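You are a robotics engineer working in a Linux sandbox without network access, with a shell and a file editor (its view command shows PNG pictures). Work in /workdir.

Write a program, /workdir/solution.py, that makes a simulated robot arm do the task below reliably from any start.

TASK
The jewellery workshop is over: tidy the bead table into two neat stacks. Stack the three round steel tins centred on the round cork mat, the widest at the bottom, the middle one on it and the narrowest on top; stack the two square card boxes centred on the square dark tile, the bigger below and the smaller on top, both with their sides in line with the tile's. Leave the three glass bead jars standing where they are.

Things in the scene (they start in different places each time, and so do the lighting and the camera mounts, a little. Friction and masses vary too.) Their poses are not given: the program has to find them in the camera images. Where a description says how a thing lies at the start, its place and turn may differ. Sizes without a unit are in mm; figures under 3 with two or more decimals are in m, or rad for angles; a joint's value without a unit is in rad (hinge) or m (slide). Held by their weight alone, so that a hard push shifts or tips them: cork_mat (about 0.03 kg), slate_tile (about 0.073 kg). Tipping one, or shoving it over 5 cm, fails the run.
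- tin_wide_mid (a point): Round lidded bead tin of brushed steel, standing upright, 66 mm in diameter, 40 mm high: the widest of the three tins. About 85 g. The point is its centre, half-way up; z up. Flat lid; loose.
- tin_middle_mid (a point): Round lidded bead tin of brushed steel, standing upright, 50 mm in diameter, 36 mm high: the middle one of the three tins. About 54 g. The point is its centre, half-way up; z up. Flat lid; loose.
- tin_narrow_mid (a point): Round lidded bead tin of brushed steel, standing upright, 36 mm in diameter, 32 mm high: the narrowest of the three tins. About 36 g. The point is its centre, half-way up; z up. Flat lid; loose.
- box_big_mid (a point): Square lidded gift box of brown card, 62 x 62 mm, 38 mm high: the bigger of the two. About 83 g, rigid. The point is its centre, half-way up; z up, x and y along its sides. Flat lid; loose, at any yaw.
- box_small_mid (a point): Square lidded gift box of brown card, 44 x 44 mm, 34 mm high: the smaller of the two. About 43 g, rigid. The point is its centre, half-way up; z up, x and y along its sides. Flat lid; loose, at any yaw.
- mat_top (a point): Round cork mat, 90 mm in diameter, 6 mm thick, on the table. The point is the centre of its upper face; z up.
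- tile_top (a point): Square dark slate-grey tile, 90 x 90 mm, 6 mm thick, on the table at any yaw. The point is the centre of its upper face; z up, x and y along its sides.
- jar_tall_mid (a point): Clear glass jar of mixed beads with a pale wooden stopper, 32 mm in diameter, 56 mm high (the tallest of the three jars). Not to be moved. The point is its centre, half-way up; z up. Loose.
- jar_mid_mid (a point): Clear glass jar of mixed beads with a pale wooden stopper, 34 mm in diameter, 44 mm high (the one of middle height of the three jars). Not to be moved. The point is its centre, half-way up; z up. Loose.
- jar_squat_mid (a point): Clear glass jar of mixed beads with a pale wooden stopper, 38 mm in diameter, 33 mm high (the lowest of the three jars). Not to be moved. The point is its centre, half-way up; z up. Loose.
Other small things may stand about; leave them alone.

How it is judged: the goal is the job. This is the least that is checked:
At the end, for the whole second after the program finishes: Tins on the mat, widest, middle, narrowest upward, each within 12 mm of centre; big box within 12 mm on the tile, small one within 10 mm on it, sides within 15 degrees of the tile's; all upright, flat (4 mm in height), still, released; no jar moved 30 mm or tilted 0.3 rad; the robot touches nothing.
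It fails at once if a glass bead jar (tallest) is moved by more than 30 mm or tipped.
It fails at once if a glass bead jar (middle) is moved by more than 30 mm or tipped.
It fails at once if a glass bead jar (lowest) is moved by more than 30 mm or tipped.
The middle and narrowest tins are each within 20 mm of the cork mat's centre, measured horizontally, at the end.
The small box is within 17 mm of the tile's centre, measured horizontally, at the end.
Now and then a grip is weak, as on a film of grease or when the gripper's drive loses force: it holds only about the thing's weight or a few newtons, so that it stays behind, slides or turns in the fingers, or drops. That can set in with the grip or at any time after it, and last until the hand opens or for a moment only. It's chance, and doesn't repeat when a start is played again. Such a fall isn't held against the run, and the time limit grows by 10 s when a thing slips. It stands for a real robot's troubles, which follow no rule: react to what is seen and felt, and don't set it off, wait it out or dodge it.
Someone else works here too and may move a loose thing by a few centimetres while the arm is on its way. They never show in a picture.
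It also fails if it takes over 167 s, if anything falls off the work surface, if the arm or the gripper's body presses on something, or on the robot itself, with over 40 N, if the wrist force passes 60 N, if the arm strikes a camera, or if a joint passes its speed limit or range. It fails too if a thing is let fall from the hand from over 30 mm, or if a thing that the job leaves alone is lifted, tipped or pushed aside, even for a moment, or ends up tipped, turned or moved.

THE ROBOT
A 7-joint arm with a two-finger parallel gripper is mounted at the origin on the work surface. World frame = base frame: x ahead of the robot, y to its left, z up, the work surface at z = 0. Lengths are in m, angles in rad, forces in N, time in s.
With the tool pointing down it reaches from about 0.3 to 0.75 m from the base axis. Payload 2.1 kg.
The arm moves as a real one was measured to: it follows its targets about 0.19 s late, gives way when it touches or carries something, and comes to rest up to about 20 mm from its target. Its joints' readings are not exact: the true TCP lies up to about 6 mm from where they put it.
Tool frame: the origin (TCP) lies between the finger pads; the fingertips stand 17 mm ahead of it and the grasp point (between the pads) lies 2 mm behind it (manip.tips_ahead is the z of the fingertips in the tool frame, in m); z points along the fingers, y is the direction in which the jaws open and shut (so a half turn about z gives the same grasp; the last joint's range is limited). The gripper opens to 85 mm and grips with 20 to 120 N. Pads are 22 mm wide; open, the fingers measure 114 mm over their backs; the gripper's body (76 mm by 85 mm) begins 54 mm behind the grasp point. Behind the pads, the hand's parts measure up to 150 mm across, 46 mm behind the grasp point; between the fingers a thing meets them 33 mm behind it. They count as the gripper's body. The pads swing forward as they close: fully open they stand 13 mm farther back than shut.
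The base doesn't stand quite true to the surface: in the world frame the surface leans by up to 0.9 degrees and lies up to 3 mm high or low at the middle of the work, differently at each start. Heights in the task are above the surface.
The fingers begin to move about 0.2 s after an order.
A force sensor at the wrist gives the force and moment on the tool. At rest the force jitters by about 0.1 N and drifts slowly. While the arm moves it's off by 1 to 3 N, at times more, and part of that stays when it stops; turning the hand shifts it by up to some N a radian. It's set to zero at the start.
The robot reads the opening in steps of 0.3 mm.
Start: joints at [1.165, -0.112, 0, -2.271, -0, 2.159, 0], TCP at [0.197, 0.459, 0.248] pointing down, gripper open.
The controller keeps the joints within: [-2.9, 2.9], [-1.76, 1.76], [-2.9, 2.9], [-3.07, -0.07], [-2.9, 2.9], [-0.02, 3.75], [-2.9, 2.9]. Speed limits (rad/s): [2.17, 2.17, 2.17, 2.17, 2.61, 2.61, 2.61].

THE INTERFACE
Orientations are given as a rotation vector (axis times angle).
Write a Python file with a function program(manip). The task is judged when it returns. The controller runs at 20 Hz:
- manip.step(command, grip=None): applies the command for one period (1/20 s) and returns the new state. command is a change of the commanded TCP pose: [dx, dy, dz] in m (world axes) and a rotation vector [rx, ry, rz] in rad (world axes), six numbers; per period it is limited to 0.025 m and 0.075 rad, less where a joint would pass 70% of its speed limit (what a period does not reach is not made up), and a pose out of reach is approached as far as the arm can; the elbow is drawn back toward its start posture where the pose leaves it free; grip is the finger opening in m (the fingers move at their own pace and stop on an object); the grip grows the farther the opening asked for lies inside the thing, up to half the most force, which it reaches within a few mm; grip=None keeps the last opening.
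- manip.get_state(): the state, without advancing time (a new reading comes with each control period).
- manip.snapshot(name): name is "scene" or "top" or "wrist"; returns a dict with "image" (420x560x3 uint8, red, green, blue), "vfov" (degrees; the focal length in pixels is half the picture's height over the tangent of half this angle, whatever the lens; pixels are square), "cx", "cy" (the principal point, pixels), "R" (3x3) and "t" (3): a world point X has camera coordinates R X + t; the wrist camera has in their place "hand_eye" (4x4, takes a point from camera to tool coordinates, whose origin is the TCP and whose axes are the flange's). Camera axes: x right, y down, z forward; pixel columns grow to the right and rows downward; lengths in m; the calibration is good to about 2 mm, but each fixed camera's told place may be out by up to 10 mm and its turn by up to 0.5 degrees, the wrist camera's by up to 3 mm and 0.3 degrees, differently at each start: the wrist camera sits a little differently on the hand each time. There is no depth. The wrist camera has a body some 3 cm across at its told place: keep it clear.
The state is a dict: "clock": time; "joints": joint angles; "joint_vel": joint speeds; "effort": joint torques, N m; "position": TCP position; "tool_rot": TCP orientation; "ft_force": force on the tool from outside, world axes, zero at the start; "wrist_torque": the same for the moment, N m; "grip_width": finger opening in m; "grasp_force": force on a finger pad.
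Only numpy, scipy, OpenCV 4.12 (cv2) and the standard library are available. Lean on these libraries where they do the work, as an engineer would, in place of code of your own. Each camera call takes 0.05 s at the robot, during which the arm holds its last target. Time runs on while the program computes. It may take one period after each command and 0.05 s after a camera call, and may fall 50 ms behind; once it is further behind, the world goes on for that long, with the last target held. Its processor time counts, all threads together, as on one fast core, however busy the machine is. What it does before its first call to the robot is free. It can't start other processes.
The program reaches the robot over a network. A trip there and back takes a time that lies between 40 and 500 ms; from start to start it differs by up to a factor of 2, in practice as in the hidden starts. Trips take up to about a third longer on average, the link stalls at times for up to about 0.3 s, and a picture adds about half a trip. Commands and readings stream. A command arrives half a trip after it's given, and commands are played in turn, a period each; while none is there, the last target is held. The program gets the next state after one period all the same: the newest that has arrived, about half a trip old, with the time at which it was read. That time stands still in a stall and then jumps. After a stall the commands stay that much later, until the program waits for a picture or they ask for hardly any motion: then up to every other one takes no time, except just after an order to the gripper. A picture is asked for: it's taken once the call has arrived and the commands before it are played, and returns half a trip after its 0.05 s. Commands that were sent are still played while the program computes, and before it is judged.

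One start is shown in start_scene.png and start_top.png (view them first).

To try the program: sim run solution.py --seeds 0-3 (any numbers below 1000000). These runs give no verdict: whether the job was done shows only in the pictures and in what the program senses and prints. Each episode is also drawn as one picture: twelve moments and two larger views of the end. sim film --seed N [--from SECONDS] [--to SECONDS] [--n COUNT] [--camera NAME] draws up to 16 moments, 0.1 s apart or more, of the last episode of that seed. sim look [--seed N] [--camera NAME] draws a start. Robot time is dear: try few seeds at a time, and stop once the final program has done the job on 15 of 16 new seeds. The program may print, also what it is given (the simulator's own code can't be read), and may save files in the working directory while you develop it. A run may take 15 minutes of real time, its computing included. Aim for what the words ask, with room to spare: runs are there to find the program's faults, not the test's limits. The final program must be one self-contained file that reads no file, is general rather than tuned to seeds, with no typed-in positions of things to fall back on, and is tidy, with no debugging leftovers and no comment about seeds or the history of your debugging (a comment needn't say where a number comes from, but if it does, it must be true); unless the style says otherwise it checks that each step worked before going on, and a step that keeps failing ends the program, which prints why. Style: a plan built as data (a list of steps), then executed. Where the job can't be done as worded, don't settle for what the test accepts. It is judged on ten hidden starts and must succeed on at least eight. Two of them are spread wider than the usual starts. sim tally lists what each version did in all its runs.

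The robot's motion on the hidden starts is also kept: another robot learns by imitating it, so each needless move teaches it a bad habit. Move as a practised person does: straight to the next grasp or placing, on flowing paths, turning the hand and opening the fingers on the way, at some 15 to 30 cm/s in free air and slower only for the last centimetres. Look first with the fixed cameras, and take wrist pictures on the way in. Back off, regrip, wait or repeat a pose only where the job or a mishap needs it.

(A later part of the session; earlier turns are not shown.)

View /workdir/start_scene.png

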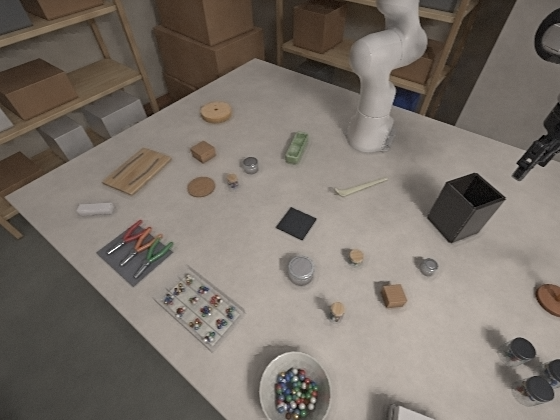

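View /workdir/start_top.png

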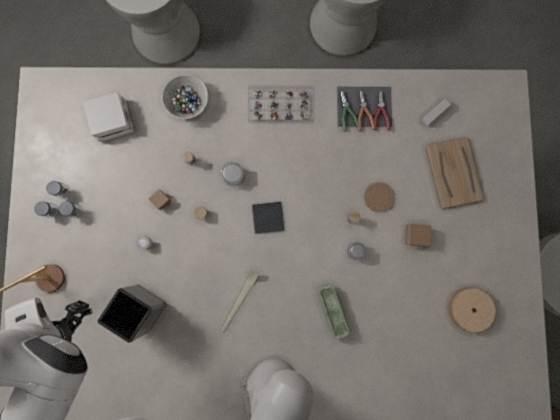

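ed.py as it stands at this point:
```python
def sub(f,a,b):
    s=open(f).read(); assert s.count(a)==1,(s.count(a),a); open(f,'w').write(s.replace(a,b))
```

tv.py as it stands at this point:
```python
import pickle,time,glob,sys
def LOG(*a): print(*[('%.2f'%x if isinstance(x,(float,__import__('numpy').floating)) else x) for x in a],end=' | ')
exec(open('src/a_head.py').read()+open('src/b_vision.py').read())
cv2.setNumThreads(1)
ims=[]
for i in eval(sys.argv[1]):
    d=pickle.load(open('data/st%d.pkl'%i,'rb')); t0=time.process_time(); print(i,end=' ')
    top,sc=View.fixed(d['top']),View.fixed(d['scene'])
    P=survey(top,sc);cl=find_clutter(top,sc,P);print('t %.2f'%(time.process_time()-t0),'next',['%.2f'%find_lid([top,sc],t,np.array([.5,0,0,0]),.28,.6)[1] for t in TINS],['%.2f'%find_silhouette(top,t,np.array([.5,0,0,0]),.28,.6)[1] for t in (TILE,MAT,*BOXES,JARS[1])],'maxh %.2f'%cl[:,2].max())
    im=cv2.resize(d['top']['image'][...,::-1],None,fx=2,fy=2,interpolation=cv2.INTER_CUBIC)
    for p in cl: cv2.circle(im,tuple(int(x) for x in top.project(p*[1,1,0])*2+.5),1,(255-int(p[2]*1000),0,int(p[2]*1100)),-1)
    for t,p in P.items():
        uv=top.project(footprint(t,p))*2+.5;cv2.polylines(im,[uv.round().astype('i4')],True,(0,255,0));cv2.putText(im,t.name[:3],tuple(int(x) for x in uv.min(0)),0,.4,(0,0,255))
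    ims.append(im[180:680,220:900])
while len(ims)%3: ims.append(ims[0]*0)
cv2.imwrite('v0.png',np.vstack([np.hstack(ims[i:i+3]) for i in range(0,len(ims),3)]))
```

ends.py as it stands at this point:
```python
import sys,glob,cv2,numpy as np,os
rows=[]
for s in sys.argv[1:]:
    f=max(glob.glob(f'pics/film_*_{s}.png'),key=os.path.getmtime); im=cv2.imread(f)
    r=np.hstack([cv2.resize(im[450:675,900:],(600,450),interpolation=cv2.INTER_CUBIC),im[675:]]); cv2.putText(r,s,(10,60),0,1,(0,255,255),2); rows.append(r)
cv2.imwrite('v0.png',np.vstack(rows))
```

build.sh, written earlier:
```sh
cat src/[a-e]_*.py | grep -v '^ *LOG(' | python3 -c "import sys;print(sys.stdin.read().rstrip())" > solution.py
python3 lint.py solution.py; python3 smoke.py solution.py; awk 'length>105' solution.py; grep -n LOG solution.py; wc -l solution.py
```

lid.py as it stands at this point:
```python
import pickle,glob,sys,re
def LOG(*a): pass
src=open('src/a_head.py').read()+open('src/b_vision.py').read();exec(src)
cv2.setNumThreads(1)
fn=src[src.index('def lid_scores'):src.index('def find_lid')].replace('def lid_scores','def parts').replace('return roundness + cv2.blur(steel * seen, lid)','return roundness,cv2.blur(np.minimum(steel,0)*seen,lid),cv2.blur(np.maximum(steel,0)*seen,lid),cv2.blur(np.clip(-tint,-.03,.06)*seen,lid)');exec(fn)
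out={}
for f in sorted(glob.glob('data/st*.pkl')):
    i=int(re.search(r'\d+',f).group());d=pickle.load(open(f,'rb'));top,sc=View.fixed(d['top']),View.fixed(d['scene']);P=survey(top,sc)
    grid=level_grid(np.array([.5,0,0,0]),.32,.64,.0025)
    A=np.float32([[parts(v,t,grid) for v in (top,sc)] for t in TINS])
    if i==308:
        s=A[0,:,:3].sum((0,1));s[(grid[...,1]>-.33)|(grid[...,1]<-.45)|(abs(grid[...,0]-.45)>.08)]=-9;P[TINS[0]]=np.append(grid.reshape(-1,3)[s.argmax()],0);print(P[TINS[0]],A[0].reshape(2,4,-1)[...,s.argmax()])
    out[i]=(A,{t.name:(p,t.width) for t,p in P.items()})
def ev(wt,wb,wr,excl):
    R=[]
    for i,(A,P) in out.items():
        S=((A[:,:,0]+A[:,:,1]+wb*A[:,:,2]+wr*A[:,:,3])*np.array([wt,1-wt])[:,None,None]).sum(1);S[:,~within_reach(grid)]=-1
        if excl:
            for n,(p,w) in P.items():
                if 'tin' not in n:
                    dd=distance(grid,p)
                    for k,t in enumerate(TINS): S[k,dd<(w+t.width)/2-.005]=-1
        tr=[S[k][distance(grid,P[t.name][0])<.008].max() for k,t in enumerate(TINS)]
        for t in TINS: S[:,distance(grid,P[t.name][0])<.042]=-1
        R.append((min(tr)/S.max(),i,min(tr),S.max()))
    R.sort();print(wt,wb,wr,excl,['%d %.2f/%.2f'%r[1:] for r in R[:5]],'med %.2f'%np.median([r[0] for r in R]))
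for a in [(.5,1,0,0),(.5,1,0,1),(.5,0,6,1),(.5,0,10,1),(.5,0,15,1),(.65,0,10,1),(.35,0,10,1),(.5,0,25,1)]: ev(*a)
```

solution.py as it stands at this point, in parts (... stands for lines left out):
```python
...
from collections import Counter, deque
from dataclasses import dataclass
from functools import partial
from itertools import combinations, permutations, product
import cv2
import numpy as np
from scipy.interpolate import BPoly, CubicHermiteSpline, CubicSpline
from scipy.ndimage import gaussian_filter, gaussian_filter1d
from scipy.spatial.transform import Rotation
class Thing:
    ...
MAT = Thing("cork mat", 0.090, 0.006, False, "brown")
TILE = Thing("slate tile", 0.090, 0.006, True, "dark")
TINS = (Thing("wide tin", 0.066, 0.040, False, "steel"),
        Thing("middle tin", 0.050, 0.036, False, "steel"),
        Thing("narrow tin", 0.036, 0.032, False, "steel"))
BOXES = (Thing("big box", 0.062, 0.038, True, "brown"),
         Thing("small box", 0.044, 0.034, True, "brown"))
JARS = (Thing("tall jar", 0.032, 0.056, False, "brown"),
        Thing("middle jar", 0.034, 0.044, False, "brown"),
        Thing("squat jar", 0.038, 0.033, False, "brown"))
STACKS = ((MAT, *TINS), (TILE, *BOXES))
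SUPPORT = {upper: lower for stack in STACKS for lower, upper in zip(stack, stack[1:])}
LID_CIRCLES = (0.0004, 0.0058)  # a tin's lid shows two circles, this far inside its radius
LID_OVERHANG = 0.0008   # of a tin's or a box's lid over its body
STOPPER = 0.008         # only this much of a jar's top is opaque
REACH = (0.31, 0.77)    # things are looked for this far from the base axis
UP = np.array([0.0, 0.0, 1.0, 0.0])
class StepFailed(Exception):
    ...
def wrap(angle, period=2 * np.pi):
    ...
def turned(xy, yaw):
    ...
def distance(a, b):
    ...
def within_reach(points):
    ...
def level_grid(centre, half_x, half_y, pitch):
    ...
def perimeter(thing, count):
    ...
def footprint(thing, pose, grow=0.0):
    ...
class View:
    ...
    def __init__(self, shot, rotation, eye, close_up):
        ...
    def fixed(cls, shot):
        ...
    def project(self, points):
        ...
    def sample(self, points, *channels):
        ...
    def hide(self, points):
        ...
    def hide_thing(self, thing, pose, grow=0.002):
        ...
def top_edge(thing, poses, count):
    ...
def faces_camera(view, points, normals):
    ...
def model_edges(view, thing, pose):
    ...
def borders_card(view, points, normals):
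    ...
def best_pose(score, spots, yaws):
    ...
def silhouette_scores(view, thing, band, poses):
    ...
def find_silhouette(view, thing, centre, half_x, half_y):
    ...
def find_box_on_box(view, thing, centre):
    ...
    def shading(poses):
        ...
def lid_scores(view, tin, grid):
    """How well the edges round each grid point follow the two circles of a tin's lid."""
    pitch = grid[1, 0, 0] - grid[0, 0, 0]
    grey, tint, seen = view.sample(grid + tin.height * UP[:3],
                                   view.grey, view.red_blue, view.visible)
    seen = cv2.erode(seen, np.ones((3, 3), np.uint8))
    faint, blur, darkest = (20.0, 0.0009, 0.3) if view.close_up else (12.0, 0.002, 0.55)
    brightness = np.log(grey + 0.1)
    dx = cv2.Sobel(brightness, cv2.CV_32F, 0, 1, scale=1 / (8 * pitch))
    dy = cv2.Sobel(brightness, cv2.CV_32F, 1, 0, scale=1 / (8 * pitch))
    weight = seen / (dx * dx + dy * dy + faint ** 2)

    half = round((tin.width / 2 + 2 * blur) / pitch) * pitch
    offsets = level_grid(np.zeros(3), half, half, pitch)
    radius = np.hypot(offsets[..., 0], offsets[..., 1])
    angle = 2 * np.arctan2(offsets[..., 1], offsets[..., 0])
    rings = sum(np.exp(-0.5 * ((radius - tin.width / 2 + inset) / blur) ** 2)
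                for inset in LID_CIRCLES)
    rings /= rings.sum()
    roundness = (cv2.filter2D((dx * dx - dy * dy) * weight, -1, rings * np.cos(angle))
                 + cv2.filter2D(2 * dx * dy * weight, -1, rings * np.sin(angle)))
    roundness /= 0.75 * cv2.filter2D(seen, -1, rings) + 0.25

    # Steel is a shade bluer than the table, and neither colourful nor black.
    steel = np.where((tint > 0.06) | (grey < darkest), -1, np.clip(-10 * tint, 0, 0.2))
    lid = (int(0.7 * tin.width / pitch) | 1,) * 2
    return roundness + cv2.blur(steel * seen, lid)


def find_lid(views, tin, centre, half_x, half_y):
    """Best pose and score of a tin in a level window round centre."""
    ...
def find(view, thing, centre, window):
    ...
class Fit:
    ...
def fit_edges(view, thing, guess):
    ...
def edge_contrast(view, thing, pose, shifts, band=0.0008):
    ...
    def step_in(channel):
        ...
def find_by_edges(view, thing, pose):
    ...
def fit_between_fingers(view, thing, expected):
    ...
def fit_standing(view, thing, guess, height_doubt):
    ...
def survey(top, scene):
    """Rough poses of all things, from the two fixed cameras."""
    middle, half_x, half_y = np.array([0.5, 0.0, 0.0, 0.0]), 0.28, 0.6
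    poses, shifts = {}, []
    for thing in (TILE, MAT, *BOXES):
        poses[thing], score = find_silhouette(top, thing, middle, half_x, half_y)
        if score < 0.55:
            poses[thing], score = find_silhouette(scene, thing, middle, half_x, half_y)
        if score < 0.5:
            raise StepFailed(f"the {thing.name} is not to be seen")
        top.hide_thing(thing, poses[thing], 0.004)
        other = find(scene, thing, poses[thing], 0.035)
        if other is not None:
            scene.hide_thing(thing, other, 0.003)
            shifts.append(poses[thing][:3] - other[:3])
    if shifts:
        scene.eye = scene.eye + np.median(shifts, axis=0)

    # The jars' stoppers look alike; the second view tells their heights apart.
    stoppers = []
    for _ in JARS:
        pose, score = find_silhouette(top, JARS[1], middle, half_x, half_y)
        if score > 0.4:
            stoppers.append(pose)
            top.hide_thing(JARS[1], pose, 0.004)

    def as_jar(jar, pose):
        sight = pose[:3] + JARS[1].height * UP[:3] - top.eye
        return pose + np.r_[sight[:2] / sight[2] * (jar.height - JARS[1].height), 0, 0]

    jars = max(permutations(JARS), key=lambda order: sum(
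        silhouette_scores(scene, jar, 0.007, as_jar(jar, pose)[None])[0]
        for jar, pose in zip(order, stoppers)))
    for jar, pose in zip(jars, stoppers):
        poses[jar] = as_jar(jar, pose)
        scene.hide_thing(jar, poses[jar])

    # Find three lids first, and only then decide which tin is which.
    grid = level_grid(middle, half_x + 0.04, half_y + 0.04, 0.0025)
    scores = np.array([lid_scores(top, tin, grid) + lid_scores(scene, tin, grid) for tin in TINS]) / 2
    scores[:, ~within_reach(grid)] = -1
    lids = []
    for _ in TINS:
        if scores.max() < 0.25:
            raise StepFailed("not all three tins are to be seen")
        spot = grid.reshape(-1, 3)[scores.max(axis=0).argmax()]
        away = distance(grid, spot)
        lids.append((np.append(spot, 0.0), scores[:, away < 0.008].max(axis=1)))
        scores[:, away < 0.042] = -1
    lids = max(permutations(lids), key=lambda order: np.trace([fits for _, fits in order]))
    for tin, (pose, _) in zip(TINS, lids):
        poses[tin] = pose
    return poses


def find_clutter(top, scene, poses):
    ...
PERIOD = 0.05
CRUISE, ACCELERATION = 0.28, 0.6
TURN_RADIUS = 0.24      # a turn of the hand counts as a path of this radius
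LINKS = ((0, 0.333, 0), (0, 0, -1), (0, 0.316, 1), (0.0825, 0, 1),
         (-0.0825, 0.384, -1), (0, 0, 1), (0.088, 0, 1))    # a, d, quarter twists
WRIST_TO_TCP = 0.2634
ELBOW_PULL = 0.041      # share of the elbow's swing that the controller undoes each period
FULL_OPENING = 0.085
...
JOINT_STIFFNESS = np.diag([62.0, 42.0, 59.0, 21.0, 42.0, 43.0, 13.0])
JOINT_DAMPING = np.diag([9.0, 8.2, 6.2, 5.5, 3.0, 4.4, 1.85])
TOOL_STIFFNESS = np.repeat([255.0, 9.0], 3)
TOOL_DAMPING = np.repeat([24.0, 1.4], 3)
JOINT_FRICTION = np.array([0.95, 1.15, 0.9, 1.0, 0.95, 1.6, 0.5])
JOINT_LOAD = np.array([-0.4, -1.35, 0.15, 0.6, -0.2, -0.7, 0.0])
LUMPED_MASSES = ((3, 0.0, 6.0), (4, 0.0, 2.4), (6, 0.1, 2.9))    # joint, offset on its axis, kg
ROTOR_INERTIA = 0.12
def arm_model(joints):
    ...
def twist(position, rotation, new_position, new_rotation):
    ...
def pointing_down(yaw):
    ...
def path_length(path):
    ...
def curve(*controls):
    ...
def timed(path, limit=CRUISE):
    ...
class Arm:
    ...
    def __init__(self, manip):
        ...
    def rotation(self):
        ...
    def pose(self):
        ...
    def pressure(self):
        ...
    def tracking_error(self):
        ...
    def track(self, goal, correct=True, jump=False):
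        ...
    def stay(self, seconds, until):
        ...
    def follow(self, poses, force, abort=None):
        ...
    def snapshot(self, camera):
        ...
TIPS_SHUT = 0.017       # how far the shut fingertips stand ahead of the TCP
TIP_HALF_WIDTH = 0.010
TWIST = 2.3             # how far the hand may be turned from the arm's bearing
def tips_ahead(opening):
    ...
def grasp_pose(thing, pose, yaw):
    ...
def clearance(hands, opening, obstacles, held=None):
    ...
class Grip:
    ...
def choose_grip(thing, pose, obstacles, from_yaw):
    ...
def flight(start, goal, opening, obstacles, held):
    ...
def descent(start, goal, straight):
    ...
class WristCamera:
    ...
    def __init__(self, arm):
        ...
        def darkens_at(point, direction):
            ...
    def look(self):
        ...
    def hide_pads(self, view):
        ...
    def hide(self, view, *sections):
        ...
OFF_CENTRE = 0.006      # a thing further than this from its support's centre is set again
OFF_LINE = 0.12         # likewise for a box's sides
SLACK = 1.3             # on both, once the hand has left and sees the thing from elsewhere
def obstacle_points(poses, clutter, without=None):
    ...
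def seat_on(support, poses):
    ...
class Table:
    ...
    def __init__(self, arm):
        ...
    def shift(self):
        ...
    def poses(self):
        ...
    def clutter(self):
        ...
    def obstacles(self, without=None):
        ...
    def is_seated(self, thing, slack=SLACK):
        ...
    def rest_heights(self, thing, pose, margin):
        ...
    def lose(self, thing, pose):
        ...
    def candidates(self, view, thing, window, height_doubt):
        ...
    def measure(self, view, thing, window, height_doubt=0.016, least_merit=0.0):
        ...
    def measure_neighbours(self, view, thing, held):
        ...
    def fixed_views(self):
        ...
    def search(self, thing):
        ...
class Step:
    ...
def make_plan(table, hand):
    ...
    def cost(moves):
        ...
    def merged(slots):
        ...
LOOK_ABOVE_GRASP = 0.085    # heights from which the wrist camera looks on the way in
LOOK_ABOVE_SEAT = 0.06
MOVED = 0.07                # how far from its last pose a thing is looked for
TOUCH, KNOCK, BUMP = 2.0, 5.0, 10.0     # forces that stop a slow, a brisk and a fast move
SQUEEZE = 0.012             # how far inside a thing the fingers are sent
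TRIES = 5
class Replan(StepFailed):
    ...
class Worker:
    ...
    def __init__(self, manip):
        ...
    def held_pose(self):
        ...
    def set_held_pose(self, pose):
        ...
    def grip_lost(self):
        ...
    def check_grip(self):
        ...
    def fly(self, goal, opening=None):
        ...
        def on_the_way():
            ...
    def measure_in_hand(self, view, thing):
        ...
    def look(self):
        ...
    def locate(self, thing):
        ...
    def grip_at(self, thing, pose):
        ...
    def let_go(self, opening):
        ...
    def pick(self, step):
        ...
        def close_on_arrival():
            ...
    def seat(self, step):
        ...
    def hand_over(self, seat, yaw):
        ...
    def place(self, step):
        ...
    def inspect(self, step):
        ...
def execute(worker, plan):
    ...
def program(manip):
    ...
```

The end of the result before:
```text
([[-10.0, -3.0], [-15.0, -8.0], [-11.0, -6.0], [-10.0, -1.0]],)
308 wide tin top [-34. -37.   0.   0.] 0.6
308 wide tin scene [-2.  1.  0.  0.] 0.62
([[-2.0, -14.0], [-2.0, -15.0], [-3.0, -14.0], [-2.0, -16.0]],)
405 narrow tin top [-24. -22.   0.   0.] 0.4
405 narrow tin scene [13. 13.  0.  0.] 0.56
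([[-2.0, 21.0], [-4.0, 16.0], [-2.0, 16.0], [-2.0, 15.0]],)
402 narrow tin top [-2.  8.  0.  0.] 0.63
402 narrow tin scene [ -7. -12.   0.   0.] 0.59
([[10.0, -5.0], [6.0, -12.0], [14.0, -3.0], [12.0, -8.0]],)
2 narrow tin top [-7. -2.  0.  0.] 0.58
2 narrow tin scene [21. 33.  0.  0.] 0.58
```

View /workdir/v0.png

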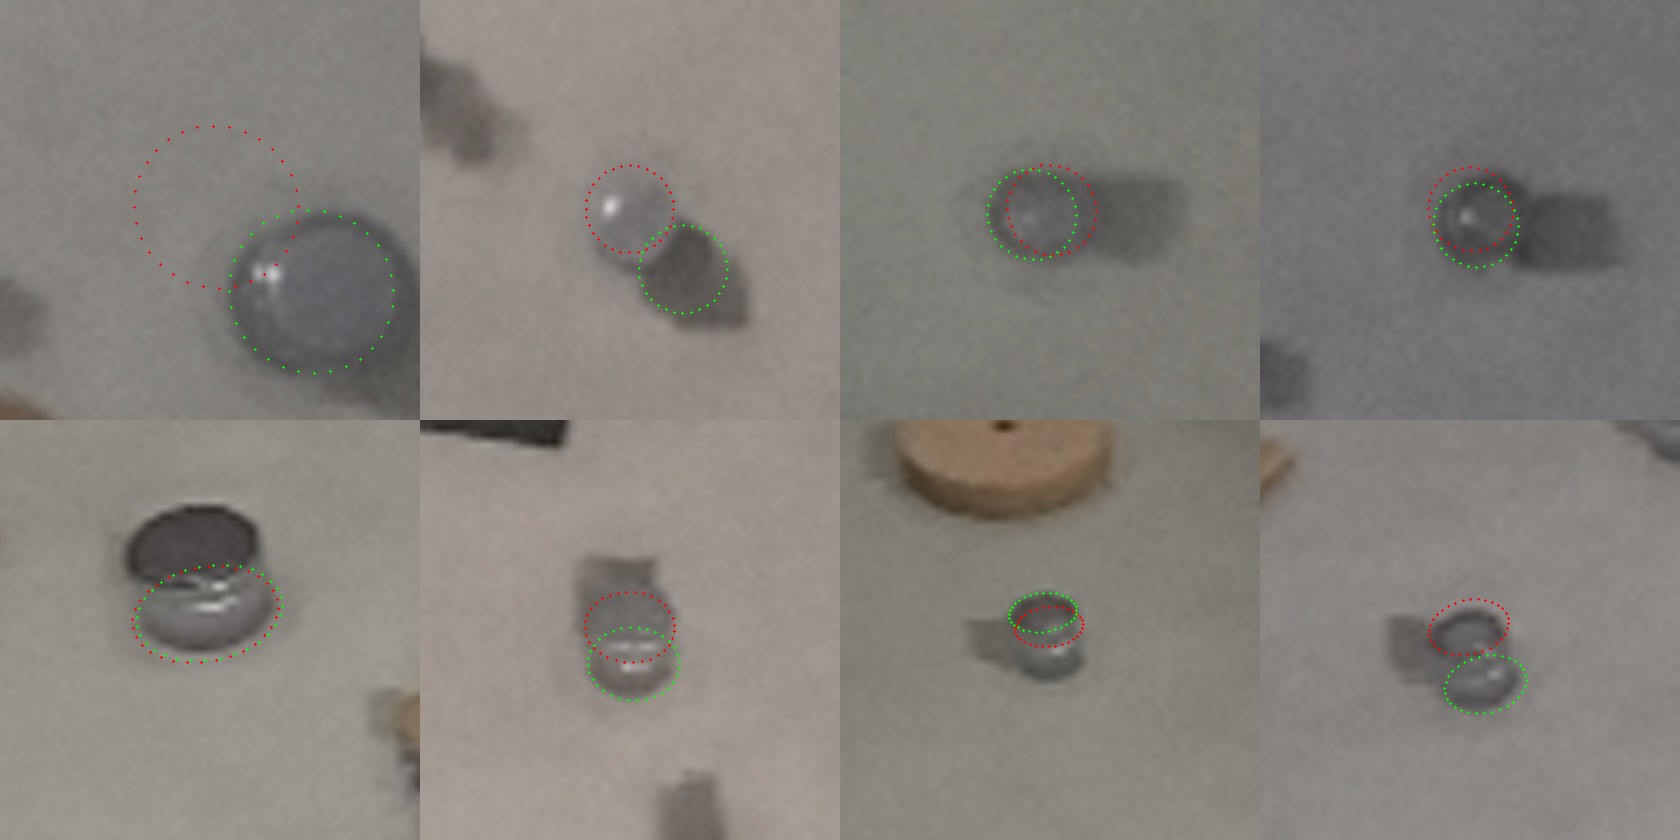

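```bash
cd /workdir; cp solution.py solution_v_prev.bak; python3 - <<'P'
from ed import sub
import pickle
d=pickle.load(open('data/st308.pkl','rb'));print(d['top']['R'][2],d['scene']['R'][2],d['wrist']['hand_eye'][:3,2])
f='src/b_vision.py'
sub(f,'''    # Steel is a shade bluer than the table, and neither colourful nor black.
    steel = np.where((tint > 0.06) | (grey < darkest), -1, np.clip(-10 * tint, 0, 0.2))
''','''    # Steel is a shade bluer than the table; only at a slant does it mirror the dark room.
    too_dark = (grey < darkest) & (view.rotation[2, 2] < -0.85)
    steel = np.where((tint > 0.06) | too_dark, -1, np.clip(-10 * tint, 0, 0.2))
''')
sub(f,'''    scores[:, ~within_reach(grid)] = -1
    lids = []
''','''    scores[:, ~within_reach(grid)] = -1
    for thing, pose in poses.items():
        scores[:, distance(grid, pose) < thing.width / 2 + 0.013] = -1
    lids = []
''')
P
sed -i 's/^for a in .*/for a in [(.5,1,0,1),(.6,1,0,1),(.7,1,0,1),(.6,1.5,0,1),(.6,0,6,1),(.7,0,8,1)]: ev(*a)/' lid.py; python3 lid.py
```

```text
[ 0.10670557  0.00768279 -0.99426098] [-0.50749094 -0.40325396 -0.76147173] [2.97006702e-01 3.42492876e-04 9.54875333e-01]
[ 0.475  -0.3775  0.      0.    ] [[0.4303394  0.         0.19991    0.05633393]
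 [0.6537821  0.         0.13394615 0.01806044]]
0.5 1 0 1 ['402 0.44/0.36', '11 0.53/0.43', '2 0.43/0.32', '5 0.66/0.46', '409 0.63/0.42'] med 2.00
0.6 1 0 1 ['402 0.48/0.37', '405 0.38/0.28', '11 0.52/0.37', '415 0.55/0.39', '421 0.56/0.38'] med 1.92
0.7 1 0 1 ['405 0.38/0.33', '415 0.55/0.44', '421 0.55/0.43', '402 0.51/0.38', '13 0.51/0.37'] med 1.71
0.6 1.5 0 1 ['11 0.61/0.45', '402 0.57/0.39', '415 0.60/0.39', '5 0.78/0.48', '2 0.51/0.31'] med 2.05
0.6 0 6 1 ['11 0.49/0.49', '2 0.39/0.27', '415 0.51/0.36', '402 0.51/0.33', '421 0.55/0.36'] med 2.04
0.7 0 8 1 ['11 0.54/0.52', '415 0.53/0.40', '13 0.50/0.36', '2 0.45/0.32', '401 0.49/0.34'] med 1.91
```

```bash
cd /workdir; cat > sv.py <<'P'
import pickle,glob,re,sys
def load(f):
    g={};exec(open(f).read(),g);return g
a,b=load('solution_v_prev.bak'),load('solution.py');n=0
for f in sorted(glob.glob('data/st*.pkl')):
    d=pickle.load(open(f,'rb'));R=[{t.name:p for t,p in g['survey'](g['View'].fixed(d['top']),g['View'].fixed(d['scene'])).items()} for g in(a,b)];n+=1
    for k in R[0]:
        e=a['distance'](R[0][k],R[1][k])
        if e>.006: print(f,k,round(e*1e3),R[1][k].round(3))
print(n,'starts')
P
python3 - <<'P'
from ed import sub
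f='src/b_vision.py'
sub(f,'''    faint, blur, darkest = (20.0, 0.0009, 0.3) if view.close_up else (12.0, 0.002, 0.55)
''','''    faint, blur, darkest, bonus = (20.0, 0.0009, 0.3, 0.2) if view.close_up else (12.0, 0.002, 0.55, 0.3)
''')
sub(f,'np.clip(-10 * tint, 0, 0.2))','bonus * np.clip(-50 * tint, 0, 1))')
sub(f,'''    scores = np.array([lid_scores(top, tin, grid) + lid_scores(scene, tin, grid) for tin in TINS]) / 2
''','''    scores = np.array([0.6 * lid_scores(top, tin, grid) + 0.4 * lid_scores(scene, tin, grid)
                       for tin in TINS])
''')
P
bash build.sh; python3 sv.py; python3 tv.py "[308,*range(411,424)]" >/dev/null; python3 -c "
import cv2;cv2.imwrite('v0.png',cv2.resize(cv2.imread('v0.png'),None,fx=.7,fy=.7,interpolation=cv2.INTER_AREA))"
```

View /workdir/v0.png

```text
undefined set() unused {'program'}
Both stacks are built.
1208 solution.py
data/st308.pkl wide tin 561 [ 0.475 -0.378  0.     0.   ]
51 starts
```

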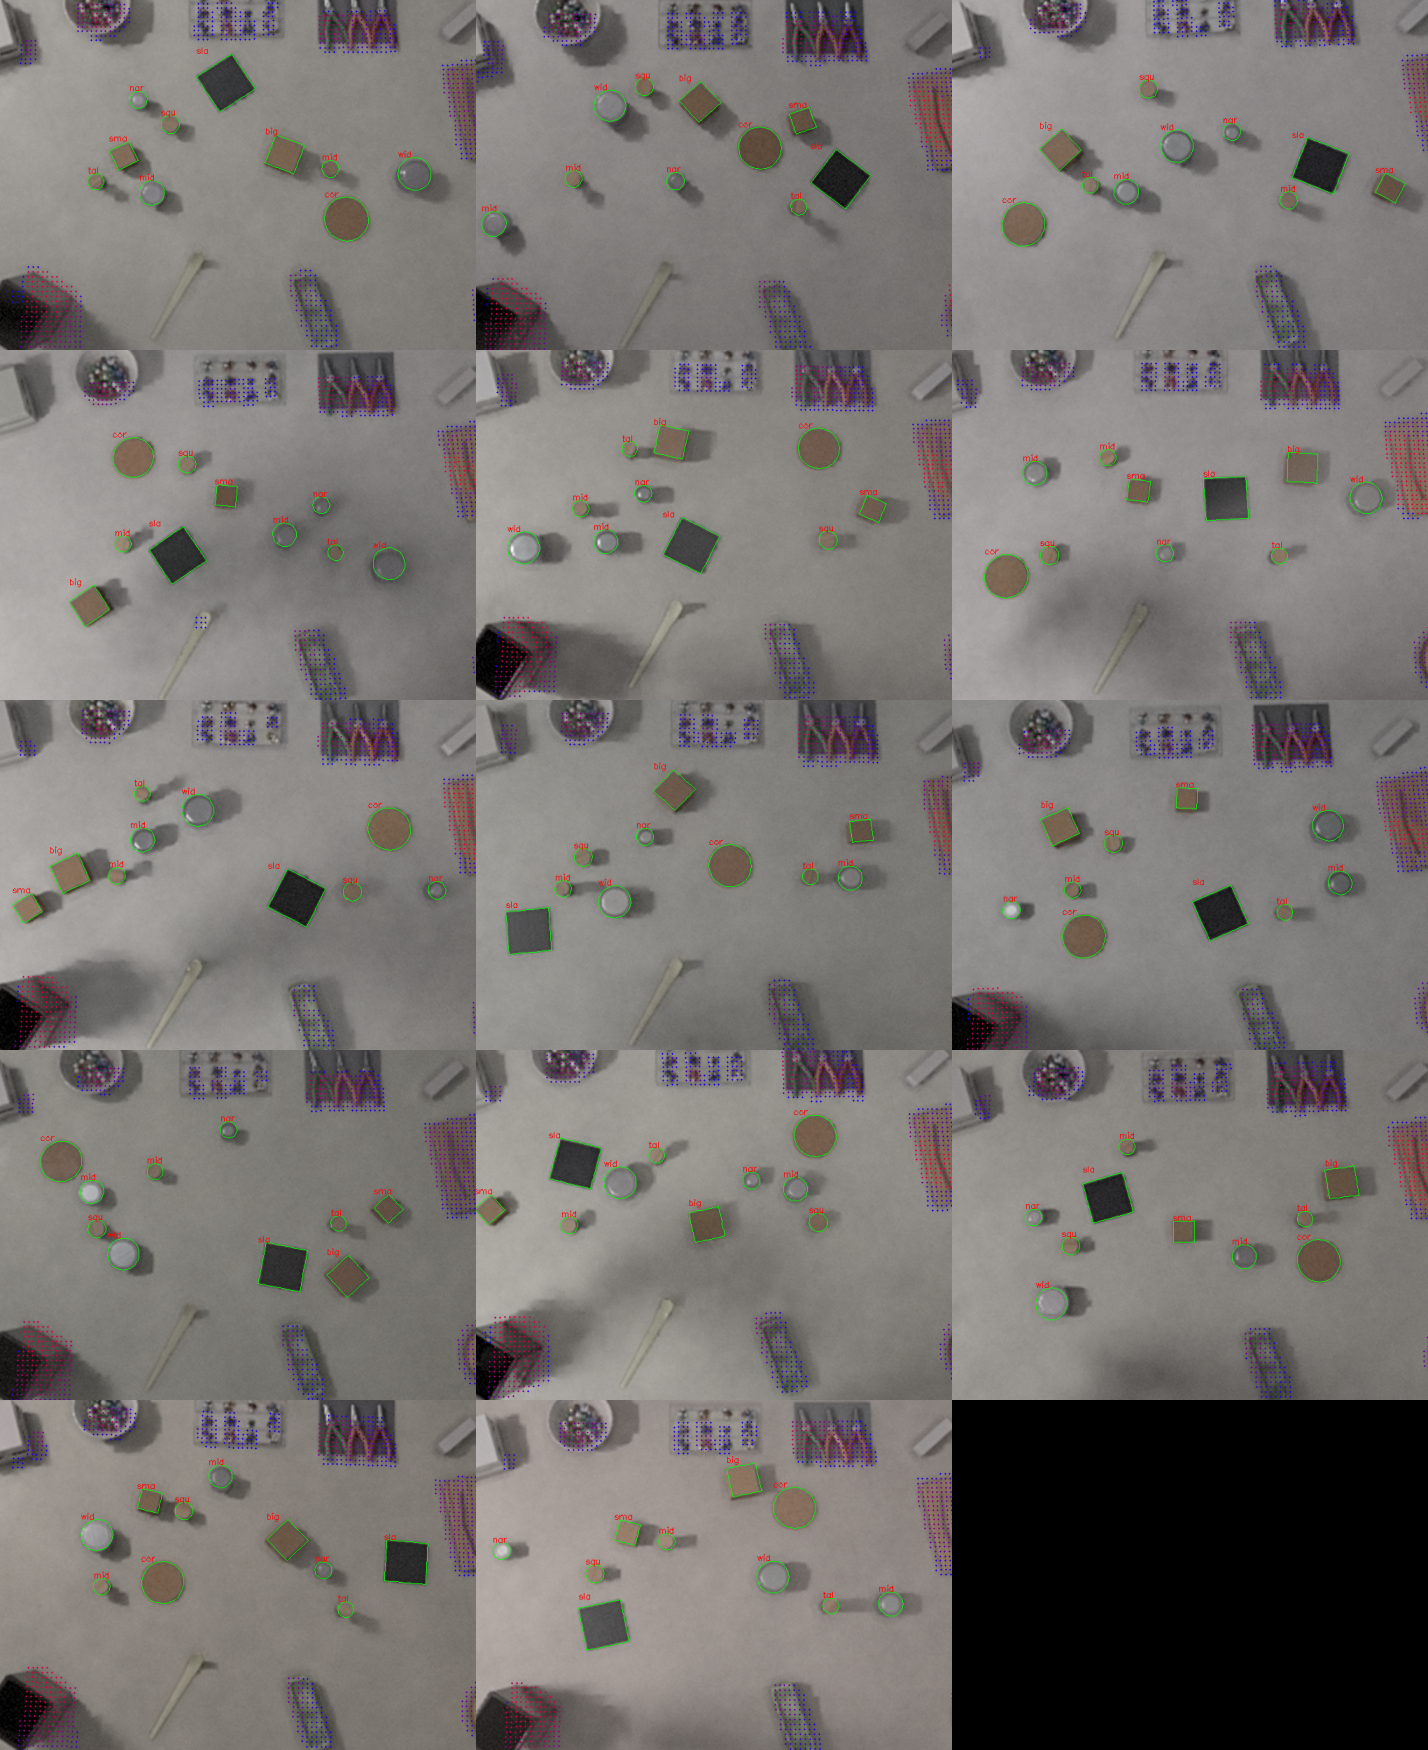

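```bash
cd /workdir; diff solution_v11.bak solution.py | grep '^>' ; grep -n -i "seed\|debug\|open(" solution.py; sim run solution.py --seeds 500-503 | grep -v drawn; python3 ends.py 500 501 502 503
```

View /workdir/v0.png

```text
>         # In these two, the brown cork and the bluish slate differ even from their shadows.
>         self.tone = self.grey - 1.5 * self.warmth
>         self.slate_tone = 8 * np.minimum(self.red_blue, 0.01) - 0.5 / (self.grey + 0.1)
>     foot = points - thing.height * UP[:3] - LID_OVERHANG * normals
>     if thing in TINS:
>         edges = [(points - inset * normals, slice(None)) for inset in LID_CIRCLES]
>         edges.append((foot, faces_camera(view, points + 0.012 * normals, normals)))
>     else:   # the two edges of a side that is seen as a sliver blur into one
>         rays = view.eye - foot
>         side = thing.height * np.sum(rays * normals, axis=1) / rays[:, 2] - LID_OVERHANG
>         edges = [(points, (side <= 0) | (side > 0.005)), (foot, side > 0)]
>     return (np.vstack([edge[shown] for edge, shown in edges]),
>             np.vstack([normals[shown] for _, shown in edges]))
> 
> 
> def borders_card(view, points, normals):
>     """Whether the picture is brown just inside each of these edge points."""
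>     return view.sample(points - 0.003 * normals, view.red_blue)[0] > 0.08
>     faint, blur, darkest, bonus = (20.0, 0.0009, 0.3, 0.2) if view.close_up else (12.0, 0.002, 0.55, 0.3)
>     # Steel is a shade bluer than the table; only at a slant does it mirror the dark room.
>     too_dark = (grey < darkest) & (view.rotation[2, 2] < -0.85)
>     steel = np.where((tint > 0.06) | too_dark, -1, bonus * np.clip(-50 * tint, 0, 1))
>                                          view.slate_tone if thing is TILE else view.grey,
>                                          view.warmth, view.visible)
>     if thing in BOXES:
>         hits &= borders_card(view, points[None], normals)[0]
> 
>     def step_in(channel):
>         inside, outside = (view.sample(points + side * band * normals, channel)[0] for side in (-1, 1))
>         return np.abs(cv2.blur(inside - outside, (2, 1)))
> 
>     if thing in BOXES:
>         steps = np.hypot(step_in(view.grey), 2 * step_in(view.warmth))
>         steps *= borders_card(view, points, normals)
>     else:
>         steps = step_in(view.slate_tone if thing is TILE else view.tone)
>     faint = {"steel": 0.06, "brown": 0.2, "dark": 0.4}[thing.colour]
>     seen, = view.sample(points - band * normals, view.visible)
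>     scores = np.array([0.6 * lid_scores(top, tin, grid) + 0.4 * lid_scores(scene, tin, grid)
>                        for tin in TINS])
>     for thing, pose in poses.items():
>         scores[:, distance(grid, pose) < thing.width / 2 + 0.013] = -1
>                 self.table.lose(self.held, self.arm.pose)
>         forces = np.where(poses[:, 2] > goal[2] + 0.004, KNOCK, TOUCH)
>         touched = arm.follow(poses, forces, self.grip_lost)
seed 500: ran (47.38 s, 0.62 s of it while the program computed)
  peaks (forces smoothed over 0.04 s; joint_speed as a share of its limit): {'wrist_N': 10.2, 'joint_speed': 0.51}; upsets: ['tin_wide was moved 22 mm at 3.6 s']
  printed:
    Both stacks are built.
seed 501: ran (51.54 s, 0.93 s of it while the program computed)
  peaks (forces smoothed over 0.04 s; joint_speed as a share of its limit): {'wrist_N': 10.43, 'joint_speed': 0.51}
  printed:
    Both stacks are built.
seed 502: ran (43.19 s, 0.94 s of it while the program computed)
  peaks (forces smoothed over 0.04 s; joint_speed as a share of its limit): {'wrist_N': 10.59, 'joint_speed': 0.55}; upsets: ['tin_wide was moved 20 mm at 7.1 s']
  printed:
    Both stacks are built.
seed 503: ran (45.59 s, 0.77 s of it while the program computed)
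  peaks (forces smoothed over 0.04 s; joint_speed as a share of its limit): {'wrist_N': 9.05, 'joint_speed': 0.52}
  printed:
    Both stacks are built.
4 run
```

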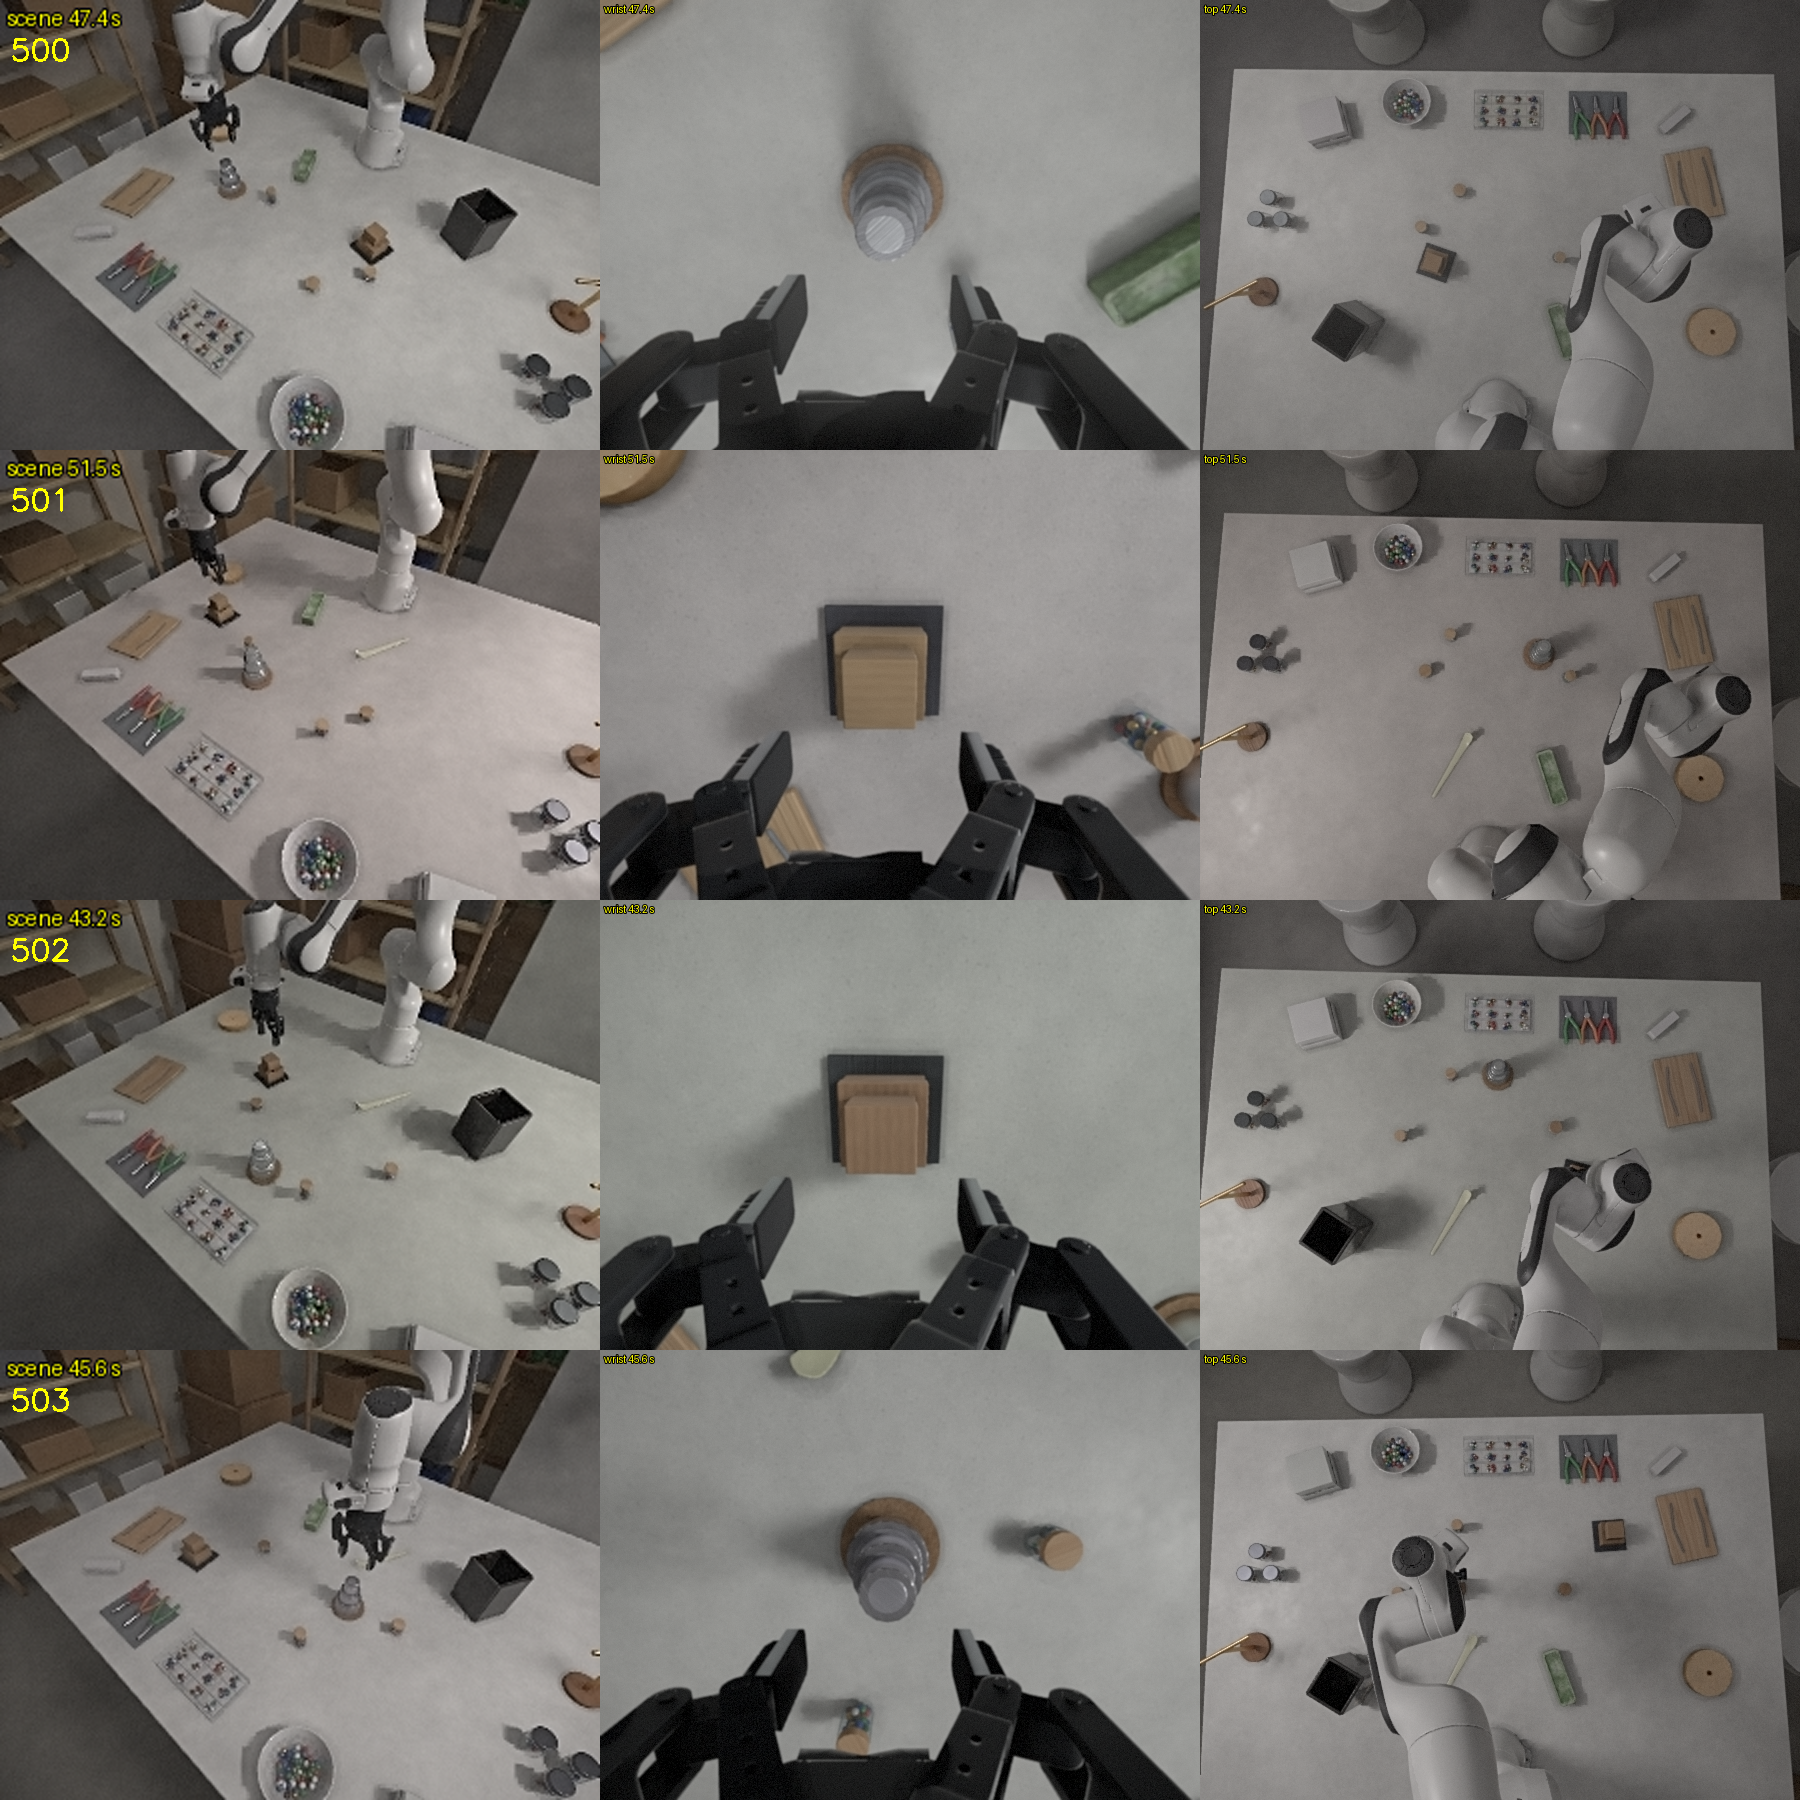

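```bash
cd /workdir; sim run solution.py --seeds 504-507 | grep -v drawn; python3 ends.py 504 505 506 507
```

View /workdir/v0.png

```text
seed 504: ran (47.77 s, 0.86 s of it while the program computed)
  peaks (forces smoothed over 0.04 s; joint_speed as a share of its limit): {'wrist_N': 9.91, 'joint_speed': 0.53}
  printed:
    Both stacks are built.
seed 505: ran (47.99 s, 0.58 s of it while the program computed)
  peaks (forces smoothed over 0.04 s; joint_speed as a share of its limit): {'wrist_N': 10.27, 'joint_speed': 0.41}
  printed:
    Both stacks are built.
seed 506: ran (47.99 s, 0.58 s of it while the program computed)
  peaks (forces smoothed over 0.04 s; joint_speed as a share of its limit): {'wrist_N': 10.63, 'joint_speed': 0.43}; upsets: ['tin_wide was moved 34 mm at 10.8 s']
  printed:
    Both stacks are built.
seed 507: ran (46.72 s, 0.68 s of it while the program computed)
  peaks (forces smoothed over 0.04 s; joint_speed as a share of its limit): {'wrist_N': 9.73, 'joint_speed': 0.46}
  printed:
    Both stacks are built.
4 run
```

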